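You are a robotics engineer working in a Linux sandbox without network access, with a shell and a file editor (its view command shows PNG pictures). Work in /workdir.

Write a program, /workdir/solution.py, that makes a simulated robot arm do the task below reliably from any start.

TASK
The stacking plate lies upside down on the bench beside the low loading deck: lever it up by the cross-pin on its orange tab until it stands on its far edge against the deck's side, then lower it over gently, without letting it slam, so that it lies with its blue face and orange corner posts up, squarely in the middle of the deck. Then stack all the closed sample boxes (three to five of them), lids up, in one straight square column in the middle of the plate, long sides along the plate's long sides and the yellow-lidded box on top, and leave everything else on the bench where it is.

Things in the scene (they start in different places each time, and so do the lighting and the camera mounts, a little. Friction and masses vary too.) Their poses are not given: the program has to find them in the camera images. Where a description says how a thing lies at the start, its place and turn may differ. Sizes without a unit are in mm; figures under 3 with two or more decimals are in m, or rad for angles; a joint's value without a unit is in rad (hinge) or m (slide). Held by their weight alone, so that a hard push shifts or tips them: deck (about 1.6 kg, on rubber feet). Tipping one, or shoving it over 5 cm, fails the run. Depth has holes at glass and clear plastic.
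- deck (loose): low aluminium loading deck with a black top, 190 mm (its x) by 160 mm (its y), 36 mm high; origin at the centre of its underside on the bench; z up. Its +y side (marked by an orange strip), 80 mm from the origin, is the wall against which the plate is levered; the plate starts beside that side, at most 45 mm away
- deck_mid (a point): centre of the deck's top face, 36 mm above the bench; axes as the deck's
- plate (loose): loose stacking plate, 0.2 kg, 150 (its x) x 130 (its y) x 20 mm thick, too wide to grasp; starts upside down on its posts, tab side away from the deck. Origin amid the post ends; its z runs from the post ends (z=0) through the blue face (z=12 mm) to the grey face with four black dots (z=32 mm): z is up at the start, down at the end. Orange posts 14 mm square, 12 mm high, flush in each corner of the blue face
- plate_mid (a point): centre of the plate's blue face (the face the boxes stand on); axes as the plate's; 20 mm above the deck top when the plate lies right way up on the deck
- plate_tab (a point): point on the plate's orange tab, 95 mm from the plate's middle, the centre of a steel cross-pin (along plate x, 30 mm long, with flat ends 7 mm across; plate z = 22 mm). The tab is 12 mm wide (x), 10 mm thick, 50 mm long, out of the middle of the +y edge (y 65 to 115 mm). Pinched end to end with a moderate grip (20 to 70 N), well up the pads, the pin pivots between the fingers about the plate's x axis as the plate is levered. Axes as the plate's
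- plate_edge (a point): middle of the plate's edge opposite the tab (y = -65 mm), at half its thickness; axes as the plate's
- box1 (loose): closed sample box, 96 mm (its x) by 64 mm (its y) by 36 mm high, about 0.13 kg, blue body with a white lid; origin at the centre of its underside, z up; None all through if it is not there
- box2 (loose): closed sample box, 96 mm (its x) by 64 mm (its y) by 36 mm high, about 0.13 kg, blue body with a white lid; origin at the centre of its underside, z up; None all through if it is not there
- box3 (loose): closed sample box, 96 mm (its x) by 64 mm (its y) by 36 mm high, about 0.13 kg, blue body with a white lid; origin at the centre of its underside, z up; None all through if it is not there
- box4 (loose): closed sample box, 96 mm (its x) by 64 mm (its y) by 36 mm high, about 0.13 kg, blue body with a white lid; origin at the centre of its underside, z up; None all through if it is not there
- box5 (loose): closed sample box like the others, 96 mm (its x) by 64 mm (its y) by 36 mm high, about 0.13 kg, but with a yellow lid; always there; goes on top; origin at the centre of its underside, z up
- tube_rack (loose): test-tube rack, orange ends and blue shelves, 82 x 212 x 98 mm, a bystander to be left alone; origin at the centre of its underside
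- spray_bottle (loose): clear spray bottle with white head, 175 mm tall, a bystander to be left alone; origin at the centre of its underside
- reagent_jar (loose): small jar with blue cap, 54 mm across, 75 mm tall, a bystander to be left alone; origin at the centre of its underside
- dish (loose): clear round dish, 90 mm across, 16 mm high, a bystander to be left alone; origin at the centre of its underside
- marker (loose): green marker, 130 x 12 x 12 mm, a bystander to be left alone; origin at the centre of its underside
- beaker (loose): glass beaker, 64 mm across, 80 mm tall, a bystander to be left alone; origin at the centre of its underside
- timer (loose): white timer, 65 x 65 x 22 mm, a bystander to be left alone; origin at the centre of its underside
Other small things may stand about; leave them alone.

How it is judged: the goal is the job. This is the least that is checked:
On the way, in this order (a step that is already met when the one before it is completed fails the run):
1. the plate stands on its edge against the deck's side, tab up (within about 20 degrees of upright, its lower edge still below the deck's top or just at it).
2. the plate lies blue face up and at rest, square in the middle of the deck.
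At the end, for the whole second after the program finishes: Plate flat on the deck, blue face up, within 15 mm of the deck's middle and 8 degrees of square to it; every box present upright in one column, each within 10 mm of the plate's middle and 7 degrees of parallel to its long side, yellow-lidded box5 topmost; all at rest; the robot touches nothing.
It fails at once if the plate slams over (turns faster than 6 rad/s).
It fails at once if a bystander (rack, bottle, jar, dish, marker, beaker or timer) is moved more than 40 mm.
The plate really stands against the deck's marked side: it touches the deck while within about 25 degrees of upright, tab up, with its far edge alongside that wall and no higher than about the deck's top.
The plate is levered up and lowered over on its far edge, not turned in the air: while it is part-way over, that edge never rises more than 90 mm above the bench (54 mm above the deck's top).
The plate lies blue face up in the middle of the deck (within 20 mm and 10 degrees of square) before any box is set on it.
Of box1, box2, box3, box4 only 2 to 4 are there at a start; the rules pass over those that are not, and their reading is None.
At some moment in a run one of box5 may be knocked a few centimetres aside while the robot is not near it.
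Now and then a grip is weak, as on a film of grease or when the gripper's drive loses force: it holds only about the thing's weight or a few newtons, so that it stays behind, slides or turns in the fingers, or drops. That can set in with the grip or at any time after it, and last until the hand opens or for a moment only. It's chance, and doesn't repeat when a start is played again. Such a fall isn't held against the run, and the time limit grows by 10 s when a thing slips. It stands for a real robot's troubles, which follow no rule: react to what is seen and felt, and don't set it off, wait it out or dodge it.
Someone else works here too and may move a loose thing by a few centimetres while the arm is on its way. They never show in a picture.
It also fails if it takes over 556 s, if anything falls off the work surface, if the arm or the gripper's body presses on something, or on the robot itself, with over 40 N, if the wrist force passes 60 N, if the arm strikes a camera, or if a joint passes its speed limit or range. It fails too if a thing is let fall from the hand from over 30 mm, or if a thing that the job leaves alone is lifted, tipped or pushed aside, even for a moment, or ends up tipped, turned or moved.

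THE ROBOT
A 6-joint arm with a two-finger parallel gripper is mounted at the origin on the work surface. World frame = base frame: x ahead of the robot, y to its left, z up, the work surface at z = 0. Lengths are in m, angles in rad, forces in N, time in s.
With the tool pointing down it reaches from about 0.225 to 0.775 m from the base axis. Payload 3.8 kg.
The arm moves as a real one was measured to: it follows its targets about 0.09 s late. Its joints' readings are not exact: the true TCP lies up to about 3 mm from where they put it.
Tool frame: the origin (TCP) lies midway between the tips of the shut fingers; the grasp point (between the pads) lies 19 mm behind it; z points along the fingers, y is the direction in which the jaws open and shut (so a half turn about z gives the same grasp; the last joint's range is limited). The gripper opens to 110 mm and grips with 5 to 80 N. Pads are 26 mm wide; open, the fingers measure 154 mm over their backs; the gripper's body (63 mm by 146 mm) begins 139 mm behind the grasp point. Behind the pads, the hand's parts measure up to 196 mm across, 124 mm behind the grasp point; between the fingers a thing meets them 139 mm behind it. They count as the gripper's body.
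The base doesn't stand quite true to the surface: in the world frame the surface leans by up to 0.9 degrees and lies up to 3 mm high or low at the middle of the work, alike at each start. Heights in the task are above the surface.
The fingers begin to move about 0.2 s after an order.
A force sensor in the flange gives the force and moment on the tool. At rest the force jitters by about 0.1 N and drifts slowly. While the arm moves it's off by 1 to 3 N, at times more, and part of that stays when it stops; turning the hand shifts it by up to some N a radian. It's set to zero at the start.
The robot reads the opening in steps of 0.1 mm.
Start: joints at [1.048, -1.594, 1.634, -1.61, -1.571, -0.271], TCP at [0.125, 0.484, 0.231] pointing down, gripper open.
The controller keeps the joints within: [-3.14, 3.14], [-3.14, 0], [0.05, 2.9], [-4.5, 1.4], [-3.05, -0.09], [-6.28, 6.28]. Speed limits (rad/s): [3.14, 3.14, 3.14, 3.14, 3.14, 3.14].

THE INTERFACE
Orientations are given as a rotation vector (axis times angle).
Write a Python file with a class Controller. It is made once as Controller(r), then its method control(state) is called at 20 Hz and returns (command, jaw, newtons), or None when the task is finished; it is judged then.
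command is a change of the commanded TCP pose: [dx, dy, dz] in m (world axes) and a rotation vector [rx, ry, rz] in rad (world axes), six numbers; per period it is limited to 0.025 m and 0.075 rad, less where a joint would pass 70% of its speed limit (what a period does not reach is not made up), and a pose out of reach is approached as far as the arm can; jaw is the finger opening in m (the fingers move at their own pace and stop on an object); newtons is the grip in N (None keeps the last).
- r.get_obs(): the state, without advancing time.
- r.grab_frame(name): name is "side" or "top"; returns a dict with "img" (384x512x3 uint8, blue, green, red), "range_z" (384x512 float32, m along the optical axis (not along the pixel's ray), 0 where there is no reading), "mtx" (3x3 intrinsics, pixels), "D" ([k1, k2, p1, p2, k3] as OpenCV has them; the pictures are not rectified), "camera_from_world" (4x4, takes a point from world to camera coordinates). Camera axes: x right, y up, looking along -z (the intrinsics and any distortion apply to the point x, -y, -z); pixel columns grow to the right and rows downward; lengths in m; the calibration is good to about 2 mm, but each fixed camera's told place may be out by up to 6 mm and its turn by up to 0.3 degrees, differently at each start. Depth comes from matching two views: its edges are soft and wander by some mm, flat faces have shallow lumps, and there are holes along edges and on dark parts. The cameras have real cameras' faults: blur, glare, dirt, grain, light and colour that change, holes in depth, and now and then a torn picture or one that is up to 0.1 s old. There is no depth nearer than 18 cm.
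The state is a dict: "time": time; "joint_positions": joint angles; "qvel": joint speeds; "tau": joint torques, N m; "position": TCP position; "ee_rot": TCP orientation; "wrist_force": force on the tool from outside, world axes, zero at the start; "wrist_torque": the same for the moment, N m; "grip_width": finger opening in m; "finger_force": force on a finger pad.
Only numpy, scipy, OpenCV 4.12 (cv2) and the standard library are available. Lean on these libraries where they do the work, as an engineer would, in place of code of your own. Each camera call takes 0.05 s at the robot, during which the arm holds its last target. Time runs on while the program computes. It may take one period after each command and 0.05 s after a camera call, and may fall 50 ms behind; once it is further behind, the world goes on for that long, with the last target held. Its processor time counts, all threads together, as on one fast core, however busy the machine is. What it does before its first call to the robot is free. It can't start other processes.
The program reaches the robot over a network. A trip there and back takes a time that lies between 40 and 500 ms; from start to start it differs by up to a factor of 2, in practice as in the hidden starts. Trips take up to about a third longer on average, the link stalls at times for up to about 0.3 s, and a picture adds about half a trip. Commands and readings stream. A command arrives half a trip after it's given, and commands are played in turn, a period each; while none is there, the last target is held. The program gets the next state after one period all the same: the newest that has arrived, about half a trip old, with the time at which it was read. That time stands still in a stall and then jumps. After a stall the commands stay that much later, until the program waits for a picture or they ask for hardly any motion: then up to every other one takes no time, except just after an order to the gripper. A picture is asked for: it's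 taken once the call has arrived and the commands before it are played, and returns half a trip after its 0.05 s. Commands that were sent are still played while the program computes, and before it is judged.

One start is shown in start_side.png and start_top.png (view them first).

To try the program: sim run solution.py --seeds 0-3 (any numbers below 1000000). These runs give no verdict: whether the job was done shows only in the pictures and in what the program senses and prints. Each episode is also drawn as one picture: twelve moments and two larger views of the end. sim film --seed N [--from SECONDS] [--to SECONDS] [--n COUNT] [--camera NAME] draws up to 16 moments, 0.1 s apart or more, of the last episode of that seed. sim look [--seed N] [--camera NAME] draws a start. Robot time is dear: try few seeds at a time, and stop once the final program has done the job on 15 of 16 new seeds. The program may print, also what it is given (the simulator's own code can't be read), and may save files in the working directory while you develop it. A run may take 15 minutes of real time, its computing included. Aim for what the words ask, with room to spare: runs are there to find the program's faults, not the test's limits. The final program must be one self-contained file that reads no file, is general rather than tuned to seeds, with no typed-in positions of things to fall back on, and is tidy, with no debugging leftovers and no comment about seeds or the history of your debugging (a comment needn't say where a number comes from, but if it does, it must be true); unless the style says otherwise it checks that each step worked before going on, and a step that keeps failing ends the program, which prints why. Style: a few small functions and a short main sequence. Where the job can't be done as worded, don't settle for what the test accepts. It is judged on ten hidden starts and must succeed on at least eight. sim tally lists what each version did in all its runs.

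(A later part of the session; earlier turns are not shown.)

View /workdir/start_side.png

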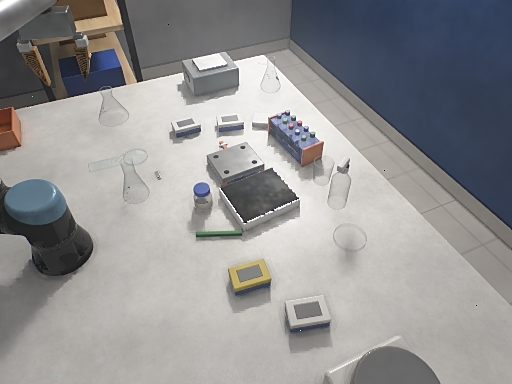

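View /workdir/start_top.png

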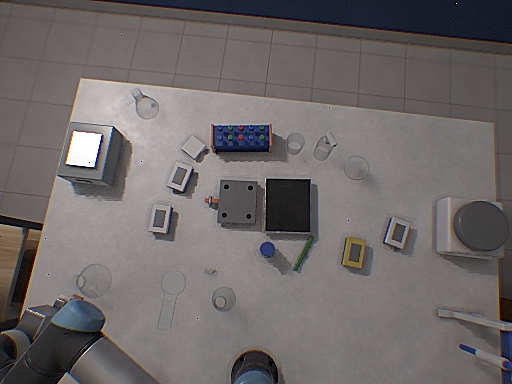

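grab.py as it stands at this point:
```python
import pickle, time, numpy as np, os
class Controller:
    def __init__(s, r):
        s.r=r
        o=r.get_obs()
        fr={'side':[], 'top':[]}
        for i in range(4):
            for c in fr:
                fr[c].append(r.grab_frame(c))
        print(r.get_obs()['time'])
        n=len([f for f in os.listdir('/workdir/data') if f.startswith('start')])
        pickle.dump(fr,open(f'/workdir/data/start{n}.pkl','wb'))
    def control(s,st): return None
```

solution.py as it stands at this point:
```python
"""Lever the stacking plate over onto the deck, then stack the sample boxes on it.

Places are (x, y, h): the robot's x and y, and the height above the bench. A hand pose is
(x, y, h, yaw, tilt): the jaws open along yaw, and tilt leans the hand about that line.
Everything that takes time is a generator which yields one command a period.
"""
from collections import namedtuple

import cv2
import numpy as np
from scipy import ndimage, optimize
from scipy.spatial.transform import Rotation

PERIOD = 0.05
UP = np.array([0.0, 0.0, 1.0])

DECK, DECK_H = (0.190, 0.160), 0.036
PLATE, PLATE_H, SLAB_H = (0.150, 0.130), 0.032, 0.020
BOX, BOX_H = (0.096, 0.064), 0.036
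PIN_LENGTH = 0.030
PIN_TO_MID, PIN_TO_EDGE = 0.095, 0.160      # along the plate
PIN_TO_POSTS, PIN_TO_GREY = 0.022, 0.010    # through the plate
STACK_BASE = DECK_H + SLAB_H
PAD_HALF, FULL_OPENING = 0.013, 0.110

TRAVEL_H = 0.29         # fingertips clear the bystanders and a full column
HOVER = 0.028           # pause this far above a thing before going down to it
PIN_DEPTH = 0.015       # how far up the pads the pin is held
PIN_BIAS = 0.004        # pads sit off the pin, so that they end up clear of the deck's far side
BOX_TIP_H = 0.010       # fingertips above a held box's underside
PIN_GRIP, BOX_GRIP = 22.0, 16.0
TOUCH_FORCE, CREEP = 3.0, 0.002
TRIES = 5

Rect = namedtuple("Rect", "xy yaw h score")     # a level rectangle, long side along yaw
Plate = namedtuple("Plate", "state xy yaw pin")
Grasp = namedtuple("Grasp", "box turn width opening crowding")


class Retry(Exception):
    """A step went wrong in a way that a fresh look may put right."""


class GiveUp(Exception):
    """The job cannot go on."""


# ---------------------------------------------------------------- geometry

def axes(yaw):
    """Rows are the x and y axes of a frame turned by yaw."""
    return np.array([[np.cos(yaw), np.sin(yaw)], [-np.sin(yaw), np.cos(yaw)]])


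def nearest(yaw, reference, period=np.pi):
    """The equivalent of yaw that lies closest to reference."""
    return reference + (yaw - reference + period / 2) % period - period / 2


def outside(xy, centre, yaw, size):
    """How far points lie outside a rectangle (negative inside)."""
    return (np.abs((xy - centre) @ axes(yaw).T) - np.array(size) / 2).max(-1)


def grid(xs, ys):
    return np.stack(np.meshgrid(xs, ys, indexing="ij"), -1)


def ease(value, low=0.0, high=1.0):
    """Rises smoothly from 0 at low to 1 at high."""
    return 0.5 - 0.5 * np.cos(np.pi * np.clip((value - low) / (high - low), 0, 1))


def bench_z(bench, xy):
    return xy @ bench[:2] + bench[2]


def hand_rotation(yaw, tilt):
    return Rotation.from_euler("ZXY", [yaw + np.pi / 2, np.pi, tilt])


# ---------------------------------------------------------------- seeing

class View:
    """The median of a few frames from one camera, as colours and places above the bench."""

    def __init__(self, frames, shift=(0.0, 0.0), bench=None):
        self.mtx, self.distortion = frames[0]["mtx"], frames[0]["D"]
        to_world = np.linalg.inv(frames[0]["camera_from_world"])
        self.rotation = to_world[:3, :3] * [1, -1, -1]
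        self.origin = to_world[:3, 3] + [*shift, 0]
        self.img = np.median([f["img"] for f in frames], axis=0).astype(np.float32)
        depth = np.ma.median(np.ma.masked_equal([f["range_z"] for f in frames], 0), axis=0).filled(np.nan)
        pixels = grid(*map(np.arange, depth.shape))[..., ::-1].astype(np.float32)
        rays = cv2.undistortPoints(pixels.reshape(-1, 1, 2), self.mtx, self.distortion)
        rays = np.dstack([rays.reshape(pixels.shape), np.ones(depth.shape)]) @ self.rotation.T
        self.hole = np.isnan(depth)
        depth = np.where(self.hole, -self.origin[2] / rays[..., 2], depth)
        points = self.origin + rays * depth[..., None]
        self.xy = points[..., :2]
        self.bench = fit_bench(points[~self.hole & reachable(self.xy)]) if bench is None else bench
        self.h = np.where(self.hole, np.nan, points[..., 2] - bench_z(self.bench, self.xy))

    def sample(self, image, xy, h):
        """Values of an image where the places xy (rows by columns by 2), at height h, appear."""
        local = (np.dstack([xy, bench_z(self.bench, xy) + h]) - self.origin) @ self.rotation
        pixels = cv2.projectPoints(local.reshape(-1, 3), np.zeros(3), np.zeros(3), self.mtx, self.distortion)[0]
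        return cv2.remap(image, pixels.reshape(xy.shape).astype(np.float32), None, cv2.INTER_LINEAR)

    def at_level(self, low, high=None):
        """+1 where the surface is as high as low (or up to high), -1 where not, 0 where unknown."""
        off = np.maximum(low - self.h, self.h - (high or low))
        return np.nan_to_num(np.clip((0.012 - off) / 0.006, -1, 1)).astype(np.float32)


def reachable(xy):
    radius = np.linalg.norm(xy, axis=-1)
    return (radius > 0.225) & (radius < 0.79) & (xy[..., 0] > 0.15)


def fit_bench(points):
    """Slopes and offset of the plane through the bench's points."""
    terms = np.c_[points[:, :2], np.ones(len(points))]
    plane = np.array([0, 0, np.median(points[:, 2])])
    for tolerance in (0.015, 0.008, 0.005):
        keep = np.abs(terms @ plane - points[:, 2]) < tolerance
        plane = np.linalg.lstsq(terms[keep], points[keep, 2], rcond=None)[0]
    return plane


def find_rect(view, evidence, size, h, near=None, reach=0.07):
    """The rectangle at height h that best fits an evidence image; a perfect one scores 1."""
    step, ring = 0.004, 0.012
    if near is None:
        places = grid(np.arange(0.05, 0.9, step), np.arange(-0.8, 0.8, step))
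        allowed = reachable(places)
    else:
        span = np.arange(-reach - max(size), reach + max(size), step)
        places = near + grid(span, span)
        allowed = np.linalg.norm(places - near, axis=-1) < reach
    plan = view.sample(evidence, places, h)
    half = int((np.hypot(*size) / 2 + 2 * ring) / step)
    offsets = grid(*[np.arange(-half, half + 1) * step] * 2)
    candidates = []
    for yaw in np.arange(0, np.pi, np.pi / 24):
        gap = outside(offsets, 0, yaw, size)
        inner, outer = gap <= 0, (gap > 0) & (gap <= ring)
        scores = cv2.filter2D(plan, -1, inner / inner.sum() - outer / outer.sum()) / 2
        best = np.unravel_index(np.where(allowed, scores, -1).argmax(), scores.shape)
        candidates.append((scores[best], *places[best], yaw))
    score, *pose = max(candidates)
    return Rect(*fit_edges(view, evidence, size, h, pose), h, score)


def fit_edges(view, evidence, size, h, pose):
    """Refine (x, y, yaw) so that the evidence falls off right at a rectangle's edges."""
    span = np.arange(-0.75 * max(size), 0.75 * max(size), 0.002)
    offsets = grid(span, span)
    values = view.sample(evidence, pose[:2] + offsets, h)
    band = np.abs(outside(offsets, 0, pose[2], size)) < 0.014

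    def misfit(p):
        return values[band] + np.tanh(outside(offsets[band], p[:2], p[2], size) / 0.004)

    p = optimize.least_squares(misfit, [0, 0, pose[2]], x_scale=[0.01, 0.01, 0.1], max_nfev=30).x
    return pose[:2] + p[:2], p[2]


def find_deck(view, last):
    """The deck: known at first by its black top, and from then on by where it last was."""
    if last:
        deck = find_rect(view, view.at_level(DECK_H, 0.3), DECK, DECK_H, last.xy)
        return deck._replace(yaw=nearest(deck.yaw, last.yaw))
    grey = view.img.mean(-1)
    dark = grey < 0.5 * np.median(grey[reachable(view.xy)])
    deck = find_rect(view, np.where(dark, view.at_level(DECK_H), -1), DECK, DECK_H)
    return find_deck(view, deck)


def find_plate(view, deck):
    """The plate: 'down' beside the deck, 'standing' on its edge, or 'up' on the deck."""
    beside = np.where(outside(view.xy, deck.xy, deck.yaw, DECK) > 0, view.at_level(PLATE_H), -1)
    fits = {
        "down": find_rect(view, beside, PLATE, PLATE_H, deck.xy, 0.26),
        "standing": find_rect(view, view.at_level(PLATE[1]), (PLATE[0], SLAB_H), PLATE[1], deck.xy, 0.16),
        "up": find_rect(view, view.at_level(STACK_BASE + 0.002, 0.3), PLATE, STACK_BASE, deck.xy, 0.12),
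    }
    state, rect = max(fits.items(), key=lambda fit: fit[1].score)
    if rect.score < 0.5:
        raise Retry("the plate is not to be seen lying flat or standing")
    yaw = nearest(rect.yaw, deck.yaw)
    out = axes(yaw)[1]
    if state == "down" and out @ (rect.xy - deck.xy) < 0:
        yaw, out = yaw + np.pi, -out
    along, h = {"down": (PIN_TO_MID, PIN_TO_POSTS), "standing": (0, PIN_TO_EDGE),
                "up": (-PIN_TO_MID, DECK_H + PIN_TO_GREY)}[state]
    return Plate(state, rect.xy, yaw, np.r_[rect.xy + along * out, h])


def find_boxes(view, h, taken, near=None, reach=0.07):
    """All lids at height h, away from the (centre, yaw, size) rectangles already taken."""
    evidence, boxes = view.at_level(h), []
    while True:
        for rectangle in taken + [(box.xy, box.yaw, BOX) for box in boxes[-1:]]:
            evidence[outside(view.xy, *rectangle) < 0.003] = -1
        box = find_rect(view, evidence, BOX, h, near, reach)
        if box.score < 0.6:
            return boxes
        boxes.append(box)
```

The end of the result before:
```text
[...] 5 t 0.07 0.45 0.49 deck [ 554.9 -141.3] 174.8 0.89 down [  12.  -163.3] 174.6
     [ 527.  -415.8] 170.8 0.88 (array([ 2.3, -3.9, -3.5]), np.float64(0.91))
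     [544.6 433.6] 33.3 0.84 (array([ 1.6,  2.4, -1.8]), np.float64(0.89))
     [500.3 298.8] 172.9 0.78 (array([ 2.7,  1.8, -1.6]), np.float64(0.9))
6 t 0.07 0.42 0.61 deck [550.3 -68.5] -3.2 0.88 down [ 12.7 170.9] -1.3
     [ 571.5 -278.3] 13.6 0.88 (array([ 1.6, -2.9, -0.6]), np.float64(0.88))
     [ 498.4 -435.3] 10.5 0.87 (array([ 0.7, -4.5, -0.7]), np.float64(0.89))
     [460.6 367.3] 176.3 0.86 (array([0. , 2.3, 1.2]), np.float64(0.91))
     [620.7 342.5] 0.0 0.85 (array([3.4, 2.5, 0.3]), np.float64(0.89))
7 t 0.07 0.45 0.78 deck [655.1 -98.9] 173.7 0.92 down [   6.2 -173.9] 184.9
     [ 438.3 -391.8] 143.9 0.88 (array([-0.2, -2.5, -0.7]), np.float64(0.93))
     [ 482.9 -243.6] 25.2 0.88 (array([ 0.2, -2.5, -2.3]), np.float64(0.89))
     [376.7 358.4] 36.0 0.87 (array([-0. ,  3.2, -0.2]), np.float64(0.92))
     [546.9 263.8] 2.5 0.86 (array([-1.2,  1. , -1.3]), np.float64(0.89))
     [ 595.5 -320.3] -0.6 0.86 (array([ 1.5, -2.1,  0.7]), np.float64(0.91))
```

```bash
cd /workdir; python3 - <<'E'
s=open('solution.py').read()
s=s.replace('''BOX, BOX_H = (0.096, 0.064), 0.036
''','''BOX, BOX_H, LABEL = (0.096, 0.064), 0.036, (0.056, 0.032)
''')
s=s.replace('''        boxes.append(box)
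''','''        boxes.append(fit_label(view, box))
''')
s=s.replace('''    return find_deck(view, deck)
''','''    if deck.score < 0.5:
        raise Retry("the deck is not to be seen")
    deck = find_deck(view, deck)
    plate_side = axes(deck.yaw)[1] @ (find_plate(view, deck).xy - deck.xy)
    return deck._replace(yaw=deck.yaw + np.pi * (plate_side < 0))
''')
s=s.replace('''"""The deck: known at first by its black top, and from then on by where it last was."""''','''"""The deck, +y towards the plate: known first by its black top, then by where it last was."""''')
s+='''

def fit_label(view, box):
    """Sharpen a box's pose on the grey label in its lid, if that shows clearly."""
    offsets = grid(np.linspace(-0.040, 0.040, 41), np.linspace(-0.026, 0.026, 27))
    pattern = np.tanh(outside(offsets, 0, 0, LABEL) / 0.002).ravel()
    green = view.img[..., 1].copy()

    def misfit(p):
        seen = view.sample(green, box.xy + p[:2] + offsets @ axes(box.yaw + p[2]), box.h)
        return -np.corrcoef(seen.ravel(), pattern)[0, 1]

    simplex = np.vstack([np.zeros(3), np.diag([0.002, 0.002, 0.04])])
    fit = optimize.minimize(misfit, np.zeros(3), method="Nelder-Mead",
                            options={"initial_simplex": simplex, "xatol": 1e-3, "fatol": 1e-3})
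    return box._replace(xy=box.xy + fit.x[:2], yaw=box.yaw + fit.x[2]) if fit.fun < -0.6 else box


def yellowness(view, box):
    offsets = grid(np.linspace(-0.040, 0.040, 21), np.array([-0.024, 0.024]))
    blue, green, red = view.sample(view.img, box.xy + offsets @ axes(box.yaw), box.h).mean((0, 1))
    return 1 - 2 * blue / (green + red)


def fingertip_error(view, tip, yaw, ahead):
    """Seen minus expected (x, y) of the shut fingers' point, which shows orange on the black deck."""
    span = np.arange(-0.025, 0.025, 0.0005)
    offsets = grid(span, span)
    frame = axes(yaw) * ahead
    orange = view.sample(view.img[..., 2] - view.img[..., 0], tip[:2] + offsets @ frame, tip[2])
    low, high = np.percentile(orange, [30, 97])
    labels, count = ndimage.label(orange > low + 0.4 * (high - low))
    if high - low < 10 or not count:
        raise Retry("the fingertips do not show against the deck")
    finger = offsets[labels == np.bincount(labels[labels > 0]).argmax()]
    point = finger[:, 1].max()
    return np.array([finger[finger[:, 1] > point - 0.008, 0].mean(), point]) @ frame


def has_changed(before, now, xy, radius, top):
    """Whether anything no higher than top has moved within radius of xy, apart from the arm."""
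    arm = ndimage.binary_dilation(now.h > top + 0.014, iterations=4)
    near = (np.linalg.norm(before.xy - xy, axis=-1) < radius) & (before.h < top + 0.014)
    changed = ndimage.binary_opening(near & ~arm & (np.abs(now.h - before.h) > 0.016), np.ones((2, 2)))
    return changed.sum() > 20


def obstacles(view):
    """Places and heights of all that stands on the bench, and how much to believe each point."""
    glass = ndimage.binary_opening(view.hole, iterations=2)
    found = glass | (view.h > 0.007)
    return view.xy[found], np.where(glass, 0.1, view.h)[found], np.where(glass, 0.3, 1.0)[found]


def choose_grasp(view, box):
    """Across the box's width, unless the fingers have clearly more room at its ends."""
    xy, h, weight = obstacles(view)
    rise = h - (box.h - BOX_H + BOX_TIP_H)
    foreign = (outside(xy, box.xy, box.yaw, BOX) > 0.008) & (rise > -0.003)
    grasps = []
    for turn, width, handicap in ((np.pi / 2, BOX[1], 0), (0, BOX[0], 4)):
        opening = min(width + 0.018, FULL_OPENING)
        along, across = np.abs((xy - box.xy) @ axes(box.yaw + turn).T).T
        finger_back = opening / 2 + np.interp(rise, [0, 0.04, 0.12], [0.004, 0.022, 0.043])
        in_way = foreign & (along < finger_back + 0.003) & (across < PAD_HALF + 0.006)
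        grasps.append(Grasp(box, turn, width, opening, weight[in_way].sum() + handicap))
    return min(grasps, key=lambda grasp: grasp.crowding)


def carry_height(view, start, end):
    """A height for a carried box's underside that clears everything between two places."""
    xy, h, _ = obstacles(view)
    way = end - start
    corridor = (np.linalg.norm(way) + 0.15, 0.15)
    return h[outside(xy, (start + end) / 2, np.arctan2(way[1], way[0]), corridor) < 0].max() + 0.02


# ---------------------------------------------------------------- moving

class Arm:
    """Streams hand poses and gripper orders, and watches the grip on whatever is held."""

    def __init__(self, state):
        self.state = state
        self.bench = np.zeros(3)
        self.jaw, self.grip, self.held = FULL_OPENING, BOX_GRIP, None
        self.sent = state["position"], Rotation.from_rotvec(state["ee_rot"])
        jaws = self.sent[1].apply([0, 1, 0])
        self.pose = np.r_[state["position"], np.arctan2(jaws[1], jaws[0]), 0]
        self.park = np.r_[self.pose[:2], TRAVEL_H, self.pose[3:]]

    def command(self, pose):
        """Send one period's pose."""
        if self.held and abs(self.state["grip_width"] - self.held) > 0.006:
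            self.held = None
            raise Retry("what was held has slipped out of the fingers")
        position = pose[:3] + UP * bench_z(self.bench, pose[:2])
        rotation = hand_rotation(*pose[3:])
        step = np.r_[position - self.sent[0], (rotation * self.sent[1].inv()).as_rotvec()]
        self.pose, self.sent = pose, (position, rotation)
        yield step, self.jaw, self.grip

    def wait(self, seconds, until=lambda: False):
        for _ in range(round(seconds / PERIOD)):
            if until():
                return True
            yield from self.command(self.pose)
        return False

    def settle(self):
        """Wait for the readings to catch up with the commands."""
        def arrived():
            return (np.linalg.norm(self.state["position"] - self.sent[0]) < 0.001
                    and np.abs(self.state["qvel"]).max() < 0.02)

        yield from self.wait(2.0, arrived)
        yield from self.wait(0.2)

    def follow(self, poses, speed):
        """Pass smoothly through poses at about this mean speed."""
        path = np.vstack([self.pose, poses])
        steps = np.diff(path, axis=0)
        times = np.r_[0, np.cumsum(np.maximum(np.linalg.norm(steps[:, :3], axis=1) / speed,
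                                              np.linalg.norm(steps[:, 3:], axis=1) / 0.7))]
        count = int(times[-1] / PERIOD) + 5
        for time in ease(np.arange(1, count + 1) / count) * times[-1]:
            yield from self.command(np.array([np.interp(time, times, values) for values in path.T]))

    def to_height(self, h, speed):
        yield from self.follow([np.r_[self.pose[:2], h, self.pose[3:]]], speed)

    def travel(self, xy, yaw, h):
        """Go up, round the base at a safe height, and down to h."""
        yield from self.to_height(TRAVEL_H, 0.2)
        ends = [(np.hypot(*p), np.arctan2(p[1], p[0]), turn) for p, turn in ((self.pose[:2], self.pose[3]), (xy, yaw))]
        yield from self.follow([(radius * np.cos(bearing), radius * np.sin(bearing), TRAVEL_H, turn, 0)
                                for radius, bearing, turn in np.linspace(*ends, 30)], 0.25)
        yield from self.to_height(h, 0.18)
        yield from self.settle()

    def feel_down(self, *legs):
        """Descend by (height, speed) legs until something pushes back; return whether it did."""
        yield from self.settle()
        free = self.state["wrist_force"][2]
        for h, speed in legs:
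            while self.pose[2] > h:
                yield from self.command(self.pose - [0, 0, speed * PERIOD, 0, 0])
                if self.state["wrist_force"][2] - free > TOUCH_FORCE:
                    touch = self.state["position"]
                    yield from self.to_height(touch[2] - bench_z(self.bench, touch[:2]), 0.05)
                    return True
        return False

    def close(self, width, newtons):
        """Grip something of this width."""
        self.jaw, self.grip = 0.0, newtons
        yield from self.wait(3.0, lambda: self.state["finger_force"] > 0.6 * newtons)
        yield from self.wait(0.4)
        if abs(self.state["grip_width"] - width) > 0.004:
            raise Retry(f"the fingers shut to {self.state['grip_width']:.3f} m instead of {width:.3f} m")
        self.held = width

    def open(self, opening):
        self.jaw, self.held = opening, None
        yield from self.wait(3.0, lambda: abs(self.state["grip_width"] - opening) < 0.002)


# ---------------------------------------------------------------- the plate's way over

def raising_path(plate, deck):
    """Pin poses that turn the plate up on its far edge, squaring it and bringing it to the wall."""
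    start = plate.xy - PLATE[1] / 2 * axes(plate.yaw)[1]
    sideways = axes(deck.yaw)[0] @ (start - deck.xy)
    end = deck.xy + np.array([sideways, DECK[1] / 2 + PLATE_H - 0.002]) @ axes(deck.yaw)
    radius, first = np.hypot(PIN_TO_EDGE, PIN_TO_POSTS), np.arctan2(PIN_TO_POSTS, PIN_TO_EDGE)
    path = []
    for angle in np.linspace(first, first + np.pi / 2, 40):
        share = ease(angle, 0.25, 0.75)
        yaw = plate.yaw + share * (deck.yaw - plate.yaw)
        xy = start + share * (end - start) + radius * np.cos(angle) * axes(yaw)[1]
        h = radius * np.sin(min(angle, np.pi / 2)) + 0.002 * ease(angle, 0.8, np.pi / 2)
        path.append(np.r_[xy, h, yaw, 0])
    return np.array(path)


def leaning_pose(deck, sideways, inset, length, lean):
    """Pin pose with the grey face resting inset from the wall, length below the pin, lean from upright."""
    y = DECK[1] / 2 - inset - length * np.sin(lean) + PIN_TO_GREY * np.cos(lean)
    h = DECK_H + length * np.cos(lean) + PIN_TO_GREY * np.sin(lean)
    return np.r_[deck.xy + np.array([sideways, y]) @ axes(deck.yaw), h, deck.yaw, 0]


def tipping_path(pin, deck):
    """Pin poses that tip the standing plate over the deck's edge and draw its far edge onto the top."""
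    sideways = axes(deck.yaw)[0] @ (pin[:2] - deck.xy)
    return np.array([leaning_pose(deck, sideways * (1 - ease(lean, 0.5, 1.2)), 0,
                                  PIN_TO_EDGE - DECK_H * (1 - ease(lean, -0.1, 1.3)), lean)
                     for lean in np.linspace(0.05, 1.2, 30)])


def laying_path(deck):
    """Pin poses that centre the sloping plate on the deck and lower it until it is almost flat."""
    return np.array([leaning_pose(deck, 0, (DECK[1] - PLATE[1]) / 2, PIN_TO_EDGE, lean)
                     for lean in np.linspace(1.35, 1.48, 5)])


# ---------------------------------------------------------------- the job

class Controller:
    def __init__(self, r):
        self.robot = r
        self.arm = Arm(r.get_obs())
        self.shift = np.zeros(2)    # from the top camera's x and y to the robot's
        self.top = self.side = self.deck = self.plate = None
        self.box_count = 0
        self.script = self.main()

    def control(self, state):
        self.arm.state = state
        try:
            return next(self.script, None)
        except GiveUp as reason:
            print("Stopped:", reason)
            return None

    def main(self):
        yield from self.persist(self.calibrate, TRIES)
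        yield from self.persist(self.tend_plate, TRIES + 1)
        yield from self.persist(self.tend_column, 5 + 2 * TRIES)
        print(f"Done: plate turned over and {self.box_count} boxes stacked.")

    def persist(self, step, rounds):
        """Look and act, until the step reports that there is nothing left for it to do."""
        for _ in range(rounds):
            try:
                yield from self.look()
                if (yield from step()):
                    return
            except Retry as trouble:
                print(f"{step.__name__}: {trouble}")
                self.arm.grip = BOX_GRIP
                yield from self.arm.open(min(max(self.arm.jaw, self.arm.state["grip_width"] + 0.016), FULL_OPENING))
        yield from self.arm.to_height(TRAVEL_H, 0.2)
        raise GiveUp(f"{step.__name__} did not succeed in {rounds} rounds")

    def view(self, camera, count, bench=None):
        return View([self.robot.grab_frame(camera) for _ in range(count)], self.shift, bench)

    def look(self):
        """Take the arm out of the picture and find the deck and the plate."""
        yield from self.arm.travel(self.arm.park[:2], self.arm.park[3], TRAVEL_H)
        self.side, self.top = self.view("side", 1), self.view("top", 3)
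        self.deck = find_deck(self.top, self.deck)
        self.plate = find_plate(self.top, self.deck)

    def disturbed(self, xy, radius, top):
        """Whether the side camera shows a change around xy since the last look."""
        return has_changed(self.side, self.view("side", 1, self.side.bench), xy, radius, top)

    def calibrate(self):
        """Tie the top camera to the arm: touch the deck's top, then show it the fingertips."""
        arm, deck = self.arm, self.deck
        yaw = nearest(deck.yaw, arm.park[3])
        arm.bench = np.r_[self.top.bench[:2], -self.top.bench[:2] @ deck.xy]
        arm.jaw = 0.0
        yield from arm.travel(deck.xy, yaw, DECK_H + 0.012)
        if not (yield from arm.feel_down((DECK_H - 0.012, CREEP))):
            raise Retry("the deck's top was not felt")
        arm.bench[2] += arm.pose[2] - DECK_H
        arm.pose[2] = DECK_H

        h, errors = 0.14, []
        xy = deck.xy + (self.top.origin[:2] - deck.xy) * (h - DECK_H) / self.top.origin[2]
        yield from arm.to_height(h, 0.15)
        for tilt in (0.7, -0.7):
            yield from arm.follow([np.r_[xy, h, yaw, tilt]], 0.15)
            yield from arm.settle()
            across = hand_rotation(yaw, tilt).apply([PAD_HALF, 0, 0])
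            corner = across * np.sign(across[2])
            ahead = np.sign(axes(yaw)[1] @ corner[:2])
            errors.append(fingertip_error(self.view("top", 2, self.top.bench), np.r_[xy, h] + corner, yaw, ahead))
        yield from arm.follow([np.r_[xy, h, yaw, 0]], 0.15)
        if np.linalg.norm(errors[0] - errors[1]) > 0.012:
            raise Retry("the two sightings of the fingertips disagree")
        self.shift -= np.mean(errors, axis=0)
        return True

    def reach_down(self, xy, yaw, opening, top, h, radius):
        """Put the open fingers round a thing, making sure on the way that it is still there."""
        arm = self.arm
        arm.jaw = opening
        yield from arm.travel(xy, nearest(yaw, arm.park[3]), top + HOVER)
        if self.disturbed(xy, radius, top):
            raise Retry("something has moved since the last look")
        yield from arm.to_height(top + 0.005, 0.06)
        if (yield from arm.feel_down((top - 0.006, 0.003), (h, 0.012))):
            raise Retry("the fingers met something on the way down")

    def tend_plate(self):
        """Bring the plate, from wherever it is, to lie blue face up in the middle of the deck."""
        arm, deck, plate = self.arm, self.deck, self.plate
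        if (plate.state == "up" and np.linalg.norm(plate.xy - deck.xy) < 0.006
                and abs(plate.yaw - deck.yaw) < np.radians(3)):
            return True
        depth = PIN_TO_GREY - 0.0015 if plate.state == "up" else PIN_DEPTH
        hand = plate.pin - np.r_[PIN_BIAS * axes(plate.yaw)[1], depth]
        top = plate.pin[2] + (0.020 if plate.state == "standing" else PIN_TO_GREY)
        yield from self.reach_down(hand[:2], plate.yaw, PIN_LENGTH + 0.022, top, hand[2], 0.2)
        yield from arm.close(PIN_LENGTH, PIN_GRIP)
        hold = arm.pose - np.r_[plate.pin, plate.yaw, 0]
        if plate.state == "down":
            yield from arm.follow(raising_path(plate, deck) + hold, 0.03)
            if not (yield from arm.feel_down((PIN_TO_EDGE + hold[2] - 0.008, CREEP))):
                raise Retry("the plate's edge was not felt on the bench")
            hold[2] = arm.pose[2] - PIN_TO_EDGE
            yield from arm.wait(0.5)
        if plate.state == "up":
            yield from arm.to_height(arm.pose[2] + 0.03, 0.03)
        else:
            yield from arm.follow(tipping_path(arm.pose - hold, deck) + hold, 0.035)
        yield from arm.follow(laying_path(deck) + hold, 0.025)
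        flat = DECK_H + PIN_TO_GREY + hold[2]
        yield from arm.feel_down((flat + 0.005, 0.006), (flat - 0.0005, CREEP))
        yield from arm.open(PIN_LENGTH + 0.022)

    def tend_column(self):
        """Square the top box of the column if it needs it, or else add the next one."""
        view, deck, plate = self.top, self.deck, self.plate
        middle = np.nanmedian(view.h[outside(view.xy, plate.xy, plate.yaw, (0.03, 0.03)) < 0])
        stacked = round((middle - STACK_BASE) / BOX_H)
        height = STACK_BASE + stacked * BOX_H
        loose = find_boxes(view, BOX_H, [(deck.xy, deck.yaw, DECK)])
        self.box_count = max(self.box_count, stacked + len(loose))
        for box in find_boxes(view, height, [], plate.xy) if stacked else []:
            if (np.linalg.norm(box.xy - plate.xy) > 0.005
                    or abs(nearest(box.yaw - plate.yaw, 0)) > np.radians(4)):
                return (yield from self.stack(choose_grasp(view, box), height - BOX_H))
        if stacked + len(loose) < self.box_count:
            raise Retry("a box is missing")
        if not loose:
            return True
        loose.sort(key=lambda box: yellowness(view, box))
        grasps = [choose_grasp(view, box) for box in loose[:-1] or loose]
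        yield from self.stack(min(grasps, key=lambda grasp: grasp.crowding), height)

    def stack(self, grasp, base):
        """Pick a box up and set it down over the plate's middle, on a surface at height base."""
        arm, box = self.arm, grasp.box
        yield from self.reach_down(box.xy, box.yaw + grasp.turn, grasp.opening, box.h,
                                   box.h - BOX_H + BOX_TIP_H, 0.1)
        yield from arm.close(grasp.width, BOX_GRIP)
        hover = base + HOVER + BOX_TIP_H
        carry = hover if box.h > base > STACK_BASE - 0.001 else max(hover, carry_height(self.top, box.xy, self.plate.xy) + BOX_TIP_H)
        yield from arm.to_height(carry, 0.1)
        yaw = nearest(self.plate.yaw + grasp.turn, arm.pose[3])
        yield from arm.follow([np.r_[self.plate.xy, carry, yaw, 0]], 0.15)
        yield from arm.to_height(hover, 0.08)
        yield from arm.settle()
        while self.disturbed(self.plate.xy, 0.15, base):
            yield from self.look()
            yield from arm.travel(self.plate.xy, nearest(self.plate.yaw + grasp.turn, yaw), hover)
        rest = base + BOX_TIP_H
        if not (yield from arm.feel_down((rest + 0.007, 0.008), (rest - 0.012, CREEP))):
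            raise Retry("the box was not felt to land")
        yield from arm.open(grasp.opening)
'''
open('solution.py','w').write(s)
E
cat > dbg.py <<'E'

# ---- debug wrapper
import pickle, os, time as _t
np.set_printoptions(precision=1,suppress=True,linewidth=200)
_C=Controller; LOG=[]; FR=[]; VERB=True
def T(): return round(CUR.arm.state['time'],1)
_hc=has_changed
def has_changed(before, now, xy, radius, top):
    arm = ndimage.binary_dilation(now.h > top + 0.014, iterations=4)
    near = (np.linalg.norm(before.xy - xy, axis=-1) < radius) & (before.h < top + 0.014)
    changed = ndimage.binary_opening(near & ~arm & (np.abs(now.h - before.h) > 0.016), np.ones((2, 2)))
    if changed.sum()>3: print(T(),' changed',changed.sum())
    return _hc(before,now,xy,radius,top)
_fe=fingertip_error
def fingertip_error(*a):
    e=_fe(*a); print(T(),' tip',e*1e3); return e
_fd=Arm.feel_down
def fd(s,*legs):
    n=len(LOG); r=yield from _fd(s,*legs)
    if r or legs[-1][1]==CREEP: print(T(),' feel',r,'h',round(s.pose[2]*1e3,1),'limit',round(legs[-1][0]*1e3,1))
    return r
Arm.feel_down=fd
_cl=Arm.close
def cl(s,*a):
    yield from _cl(s,*a)
    if abs(s.state['finger_force']-a[1])>3 or a[0]<.04: print(T(),' closed',round(s.state['grip_width']*1e3,1),round(s.state['finger_force'],1))
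Arm.close=cl
class Rob:
    def __init__(s,r): s.r=r
    def get_obs(s): return s.r.get_obs()
    def grab_frame(s,n):
        f=s.r.grab_frame(n); FR.append((T(),n,f)); return f
class Controller(_C):
    def __init__(s,r):
        global CUR; CUR=s; super().__init__(Rob(r))
    def look(s):
        yield from super().look()
        d,p=s.deck,s.plate
        m=np.nanmedian(s.top.h[outside(s.top.xy,p.xy,p.yaw,(.03,.03))<0]); k=round((m-STACK_BASE)/BOX_H) if m==m else 0
        b=find_boxes(s.top,STACK_BASE+k*BOX_H,[],p.xy) if k>0 and p.state=='up' else []
        print(T(),'deck',d.xy*1e3,round(np.degrees(d.yaw),1),round(d.score,2),p.state,axes(d.yaw)@(p.xy-d.xy)*1e3,round(np.degrees(p.yaw-d.yaw),1),'n',k,
              *[(axes(p.yaw)@(x.xy-p.xy)*1e3,float(round(np.degrees(nearest(x.yaw-p.yaw,0)),1)),float(round(x.score,2))) for x in b])
    def control(s,st):
        LOG.append(np.r_[st['time'],s.arm.pose,st['position'],st['wrist_force'],st['grip_width'],st['finger_force']])
        try: c=super().control(st)
        except Exception:
            import traceback; print(traceback.format_exc()); c=None
        if c is None:
            n=len([f for f in os.listdir('/workdir/data') if f.startswith('run')])
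            pickle.dump((np.array(LOG),FR,s.shift),open(f'/workdir/data/run{n}.pkl','wb')); print('saved run',n)
        return c
E
cat solution.py dbg.py > dev.py; time sim run dev.py --seeds 0
```

```text
seed 0: ran (167.94 s, 2.81 s of it while the program computed)
  peaks (forces smoothed over 0.04 s; joint_speed as a share of its limit): {'wrist_N': 10.36, 'joint_speed': 0.3}; upsets: ['box5 knocked at 48.3 s']
  printed:
    1.1 deck [ 501.7 -137.1] 348.6 0.87 down [  9.9 176.3] 2.8 n -1
    18.8  feel True h 33.8 limit 24.0
    21.8  tip [ 6.2 -1.2]
    26.3  tip [ 4.8 -1.5]
    34.1 deck [ 496.1 -135.5] 348.7 0.86 down [ 10.6 176.3] 3.0 n -1
    tend_plate: the fingers shut to 0.026 m instead of 0.030 m
    56.6 deck [ 496.2 -135.8] 348.6 0.88 down [ 10.2 176.5] 2.1 n -1
    64.7  changed 4
    tend_plate: the fingers shut to 0.026 m instead of 0.030 m
    79.3 deck [ 496.  -135.9] 348.6 0.87 down [ 11.4 176.5] 2.0 n -1
    tend_plate: the fingers shut to 0.026 m instead of 0.030 m
    102.0 deck [ 496.2 -135.8] 348.8 0.87 down [ 11.7 176.1] 1.3 n -1
    tend_plate: the fingers shut to 0.026 m instead of 0.030 m
    124.7 deck [ 495.9 -136. ] 348.8 0.88 down [ 12.4 176.3] 0.7 n -1
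    tend_plate: the fingers shut to 0.026 m instead of 0.030 m
    147.1 deck [ 496.3 -135.9] 349.1 0.88 down [ 13.1 176.2] 0.4 n -1
    tend_plate: the fingers shut to 0.017 m instead of 0.030 m
    Stopped: tend_plate did not succeed in 6 rounds
    saved run 0
seed 0 drawn, picture: /workdir/pics/film_10_0.png
1 run

real	1m54.646s
user	0m0.028s
sys	0m0.010s
```

```bash
cd /workdir; python3 - <<'E'
import pickle,numpy as np
np.set_printoptions(precision=1,suppress=True,linewidth=200)
L,FR,sh=pickle.load(open('data/run0.pkl','rb'))
L[:,[1,2,3,6,7,8,12]]*=1e3
print(L[(L[:,0]>46)&(L[:,0]<52)][::2][:,[0,3,8,9,10,11,12,13]])
print(L[(L[:,0]>157)&(L[:,0]<166)][::2][:,[0,3,8,9,10,11,12,13]])
E
sim film --seed 0 --from 46 --to 52 --n 6
```

```text
[[46.  31.8 32.9 -0.7  0.3  0.2 52.   0. ]
 [46.2 31.5 32.4 -1.   0.4 -0.  52.   0. ]
 [46.2 31.2 32.3 -0.9  0.3  0.4 52.   0. ]
 [46.3 30.9 32.1 -0.8  0.2  0.3 52.   0. ]
 [46.4 30.6 31.6 -1.   0.5 -0.  52.   0. ]
 [46.5 30.3 31.3 -0.9  0.4  0.4 52.   0. ]
 [46.6 30.  31.  -0.9  0.   0.3 52.   0. ]
 [46.7 29.7 30.8 -1.1  0.5  0.6 52.   0. ]
 [46.9 29.4 30.4 -0.8  0.3  0.2 52.   0. ]
 [46.9 29.1 30.1 -0.9  0.4  0.1 52.   0. ]
 [47.1 28.8 29.8 -1.1  0.5  0.1 52.   0. ]
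 [47.2 28.5 29.5 -0.8  0.4  0.4 52.   0. ]
 [47.3 28.2 29.2 -0.9  0.6  0.4 52.   0. ]
 [47.4 27.9 28.9 -0.9  0.5  0.3 52.   0. ]
 [47.5 27.6 28.6 -1.   0.6  0.7 52.   0. ]
 [47.6 27.3 28.2 -1.   0.6  0.2 52.   0. ]
 [47.6 27.  28.1 -1.   0.3 -0.  52.   0. ]
 [47.8 26.7 27.7 -1.   0.4  0.3 52.   0. ]
 [47.8 26.4 27.4 -1.1  0.3  0.2 52.   0. ]
 [47.9 26.1 27.2 -0.5  0.3  0.1 52.   0. ]
 [48.1 25.3 26.8 -0.5  0.2  0.3 52.   0. ]
 [48.2 24.1 26.5 -1.   0.   0.3 52.   0. ]
 [48.2 22.9 26.2 -1.2  0.   0.3 52.   0. ]
 [48.3 21.7 26.  -0.9 -0.   0.4 52.   0. ]
 [48.5 20.5 25.6 -0.8  0.3  0.2 52.   0. ]
 [48.6 19.3 25.1 -1.1  0.3  0.5 52.   0. ]
 [48.6 18.1 24.1 -0.7 -0.2  0.5 52.   0. ]
 [48.8 16.9 22.9 -0.6  0.5  0.4 52.   0. ]
 [48.8 15.7 22.  -1.   0.4  0.3 52.   0. ]
 [49.  14.5 20.4 -0.6  0.2  0.4 52.   0. ]
 [49.  13.3 19.5 -0.4  0.1  0.7 52.   0. ]
 [49.1 12.1 18.4 -0.7  0.4  0.7 52.   0. ]
 [49.2 10.9 17.2 -1.4  1.   0.4 52.   0. ]
 [49.3  9.7 15.9 -0.6  0.9  0.7 52.   0. ]
 [49.5  8.5 14.5 -0.7  0.3  0.7 52.   0. ]
 [49.6  7.3 13.2 -0.9  0.3  0.4 52.   0. ]
 [49.6  6.7 12.3 -0.8  0.3  0.1 52.   0. ]
 [49.7  6.7 11.1 -0.8  0.3  0.9 52.   0. ]
 [49.8  6.7 10.  -0.9  0.2  0.6 52.   0. ]
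 [50.   6.7  8.5 -1.1  0.5  0.5 52.   0. ]
 [50.1  6.7  7.2 -0.8  0.8  0.3 52.   0. ]
 [50.1  6.7  6.3 -0.8  0.4  0.2 52.   0. ]
 [50.2  6.7  6.1 -0.6  0.3  0.3 52.   0. ]
 [50.3  6.7  6.1 -0.8  0.3  0.4 40.4  0. ]
 [50.4  6.7  6.1 -0.7  0.3  0.  25.5 22. ]
 [50.5  6.7  6.1 -0.9  0.4 -0.3 25.5 22. ]
 [50.6  6.7  6.1 -0.9  0.5  0.1 25.5 22. ]
 [50.7  6.7  6.1 -1.1  0.4  0.1 25.5 22. ]
 [50.7  6.7  6.1 -1.1  0.4  0.1 25.5 22. ]
 [50.9  6.7  6.1 -0.9  0.5  0.1 25.5 22. ]
 [51.   6.7  6.1 -0.7  0.3 -0.1 25.5 22. ]
 [51.1  6.7  6.1 -0.9  0.4 -0.1 25.5 22. ]
 [51.3  6.7  6.1 -0.9  0.4  0.1 26.3 16. ]
 [51.4  6.7  6.1 -0.8  0.3 -0.1 26.3 16. ]
 [51.4  6.7  6.1 -0.9  0.4 -0.2 26.8 10.8]
 [51.5  6.7  6.1 -0.7  0.4  0.  35.3  0. ]
 [51.6  6.7  6.1 -0.7  0.3  0.5 41.4  0. ]
 [51.7  9.3  6.1 -0.7  0.4  0.1 41.5  0. ]
 [51.9 16.8  6.1 -0.8  0.3  0.1 41.5  0. ]
 [52.  29.2  6.1 -0.8  0.2 -0.2 41.5  0. ]]
[[157.   37.   37.   -1.    0.4  -0.1  52.    0. ]
 [157.1  37.   36.3  -0.7   0.6   0.1  52.    0. ]
 [157.2  37.   36.3  -0.7   0.3   0.2  52.    0. ]
 [157.3  36.9  36.3  -0.7   0.5  -0.1  52.    0. ]
 [157.4  36.6  36.3  -0.5   0.3  -0.1  52.    0. ]
 [157.5  36.3  36.3  -0.8   0.5   0.   52.    0. ]
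 [157.6  36.   36.3  -0.7   0.5   0.   52.    0. ]
 [157.7  35.7  36.3  -0.7   0.3  -0.   52.    0. ]
 [157.7  35.4  36.3  -0.6   0.5   0.1  52.    0. ]
 [157.9  35.1  36.   -0.9   0.4   0.1  52.    0. ]
 [158.   34.8  35.7  -0.9   0.5   0.3  52.    0. ]
 [158.1  34.5  35.4  -0.9   0.3   0.2  52.    0. ]
 [158.2  34.2  35.2  -1.2   0.3   0.1  52.    0. ]
 [158.2  33.9  35.   -1.    0.2   0.5  52.    0. ]
 [158.4  33.6  34.5  -0.6   0.6   0.3  52.    0. ]
 [158.5  33.3  34.3  -0.4   0.4   0.   52.    0. ]
 [158.5  33.   34.2  -0.7   0.2   0.2  52.    0. ]
 [158.7  32.7  33.6  -0.4   0.1   0.1  52.    0. ]
 [158.8  32.4  33.4  -0.8   0.5   0.3  52.    0. ]
 [158.9  32.1  33.1  -0.9   0.4   0.3  52.    0. ]
 [159.   31.8  32.9  -0.8   0.6   0.5  52.    0. ]
 [159.1  31.5  32.4  -0.6   0.6   0.2  52.    0. ]
 [159.2  31.2  32.2  -0.8   0.4   0.4  52.    0. ]
 [159.2  30.9  32.   -0.6   0.3   0.2  52.    0. ]
 [159.4  30.6  31.5  -0.8   0.7   0.6  52.    0. ]
 [159.5  30.3  31.3  -0.5   0.5   0.3  52.    0. ]
 [159.5  30.   31.2  -0.5   0.2   0.1  52.    0. ]
 [159.7  29.7  30.6  -0.8   0.3   0.4  52.    0. ]
 [159.8  29.4  30.3  -0.6   0.3   0.6  52.    0. ]
 [159.8  29.1  30.2  -0.7   0.5   0.5  52.    0. ]
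 [160.   28.8  29.7  -0.7   0.2   0.2  52.    0. ]
 [160.1  28.5  29.4  -0.8   0.4   0.7  52.    0. ]
 [160.2  28.2  29.2  -0.6   0.3   0.6  52.    0. ]
 [160.3  27.9  28.9  -0.9   0.1   1.   52.    0. ]
 [160.4  27.6  28.7  -0.3   0.2   0.5  52.    0. ]
 [160.4  27.3  28.5  -0.4   0.2   0.6  52.    0. ]
 [160.6  27.   27.9  -0.8   0.4   0.1  52.    0. ]
 [160.7  26.7  27.6  -0.5   0.5   0.3  52.    0. ]
 [160.8  26.4  27.3  -0.6   0.4   0.4  52.    0. ]
 [160.9  26.1  27.   -0.6   0.5   0.1  52.    0. ]
 [161.   25.3  26.8  -0.8   0.3   0.7  52.    0. ]
 [161.1  24.1  26.4  -0.6   0.5   0.1  52.    0. ]
 [161.2  22.9  26.2  -0.4   0.4   0.4  52.    0. ]
 [161.3  21.7  25.9  -0.7   0.1   0.4  52.    0. ]
 [161.4  20.5  25.5  -0.9   0.5   0.9  52.    0. ]
 [161.5  19.3  25.3  -0.9   0.7   0.8  52.    0. ]
 [161.6  18.1  24.2  -1.    0.7   0.3  52.    0. ]
 [161.6  16.9  24.2  -1.    0.7   0.3  52.    0. ]
 [161.8  15.7  21.6  -0.4   0.4   0.2  52.    0. ]
 [161.9  14.5  20.6  -0.8   0.5  -0.1  52.    0. ]
 [162.   13.3  19.9  -0.6   0.1   0.6  52.    0. ]
 [162.1  12.1  18.8  -0.2   0.2   0.6  52.    0. ]
 [162.2  10.9  17.7  -0.7   0.7  -0.   52.    0. ]
 [162.3   9.7  16.3  -1.    0.7   0.3  52.    0. ]
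 [162.4   8.5  15.6  -0.8   0.7  -0.1  52.    0. ]
 [162.5   7.3  14.   -0.4  -0.2   0.1  52.    0. ]
 [162.6   6.7  13.3  -0.3   0.1  -0.2  52.    0. ]
 [162.7   6.7  11.4  -0.7   0.1   0.2  52.    0. ]
 [162.8   6.7  10.4  -0.6  -0.1   0.4  52.    0. ]
 [162.9   6.7   9.4  -0.9  -0.3  -0.2  52.    0. ]
 [163.    6.7   7.9  -0.9   0.6   0.1  52.    0. ]
 [163.1   6.7   6.8  -1.    0.6   0.1  52.    0. ]
 [163.2   6.7   6.1  -0.8   0.5   0.1  52.    0. ]
 [163.3   6.7   6.   -0.7   0.3   0.1  50.4   0. ]
 [163.4   6.7   6.   -0.5   0.7   0.5  25.5  22.7]
 [163.5   6.7   6.   -0.7   0.4   0.2  25.5  22. ]
 [163.6   6.7   6.   -0.8   0.3   0.7  19.1  20.5]
 [163.7   6.7   6.1  -0.8   0.5   1.   17.5  20. ]
 [163.8   6.7   6.1  -1.    0.6   0.8  17.5  20. ]
 [163.9   6.7   6.1  -0.7   0.4   0.9  17.5  20. ]
 [164.    6.7   6.1  -0.9   0.4   0.6  17.5  20. ]
 [164.1   6.7   6.1  -0.8   0.5   0.8  17.5  20. ]
 [164.2   6.7   6.1  -0.7   0.4   1.   17.5  20. ]
 [164.3   6.7   6.1  -0.7   0.6   0.8  18.9  16.2]
 [164.4   6.7   6.1  -0.5   0.6   0.8  19.6  16.2]
 [164.5   6.7   6.1  -0.6   0.5   0.4  27.2   1.9]
 [164.6   7.3   6.   -0.6   0.6   0.5  33.    0. ]
 [164.7  12.4   6.   -0.5   0.2   0.1  33.4   0. ]
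 [164.8  22.4   6.   -0.8   0.4   0.3  33.4   0. ]
 [164.9  37.    6.   -0.6   0.3   0.4  33.4   0. ]
 [165.   55.6   6.1  -0.7   0.3   0.3  33.4   0. ]
 [165.1  77.5   6.8  -0.2   0.1  -0.1  33.4   0. ]
 [165.2 102.   13.5  -0.7   0.3   1.1  33.4   0. ]
 [165.3 128.2  22.8  -0.    0.4  -1.1  33.4   0. ]
 [165.4 155.1  37.3   0.2   0.9  -1.2  33.4   0. ]
 [165.5 181.7  56.1   0.4   0.5   0.4  33.4   0. ]
 [165.6 207.2  74.2   0.2  -0.3  -0.8  33.4   0. ]
 [165.7 230.5  98.4  -1.2   0.2   0.2  33.4   0. ]
 [165.8 250.9 124.4  -1.2   0.9   0.   33.4   0. ]
 [165.9 267.5 154.5   0.4   1.6   0.5  33.4   0. ]
 [166.  279.9 175.7   0.1   0.6  -0.7  33.4   0. ]]
picture: /workdir/pics/part_0_0.png
```

```bash
cd /workdir; sim film --seed 0 --from 163.0 --to 164.4 --n 4 --camera side; sim film --seed 0 --from 163.0 --to 164.4 --n 4 --camera foo
```

View /workdir/pics/part_0_0.png

```text
picture: /workdir/pics/part_1_0.png
refused: cameras: side, top
```

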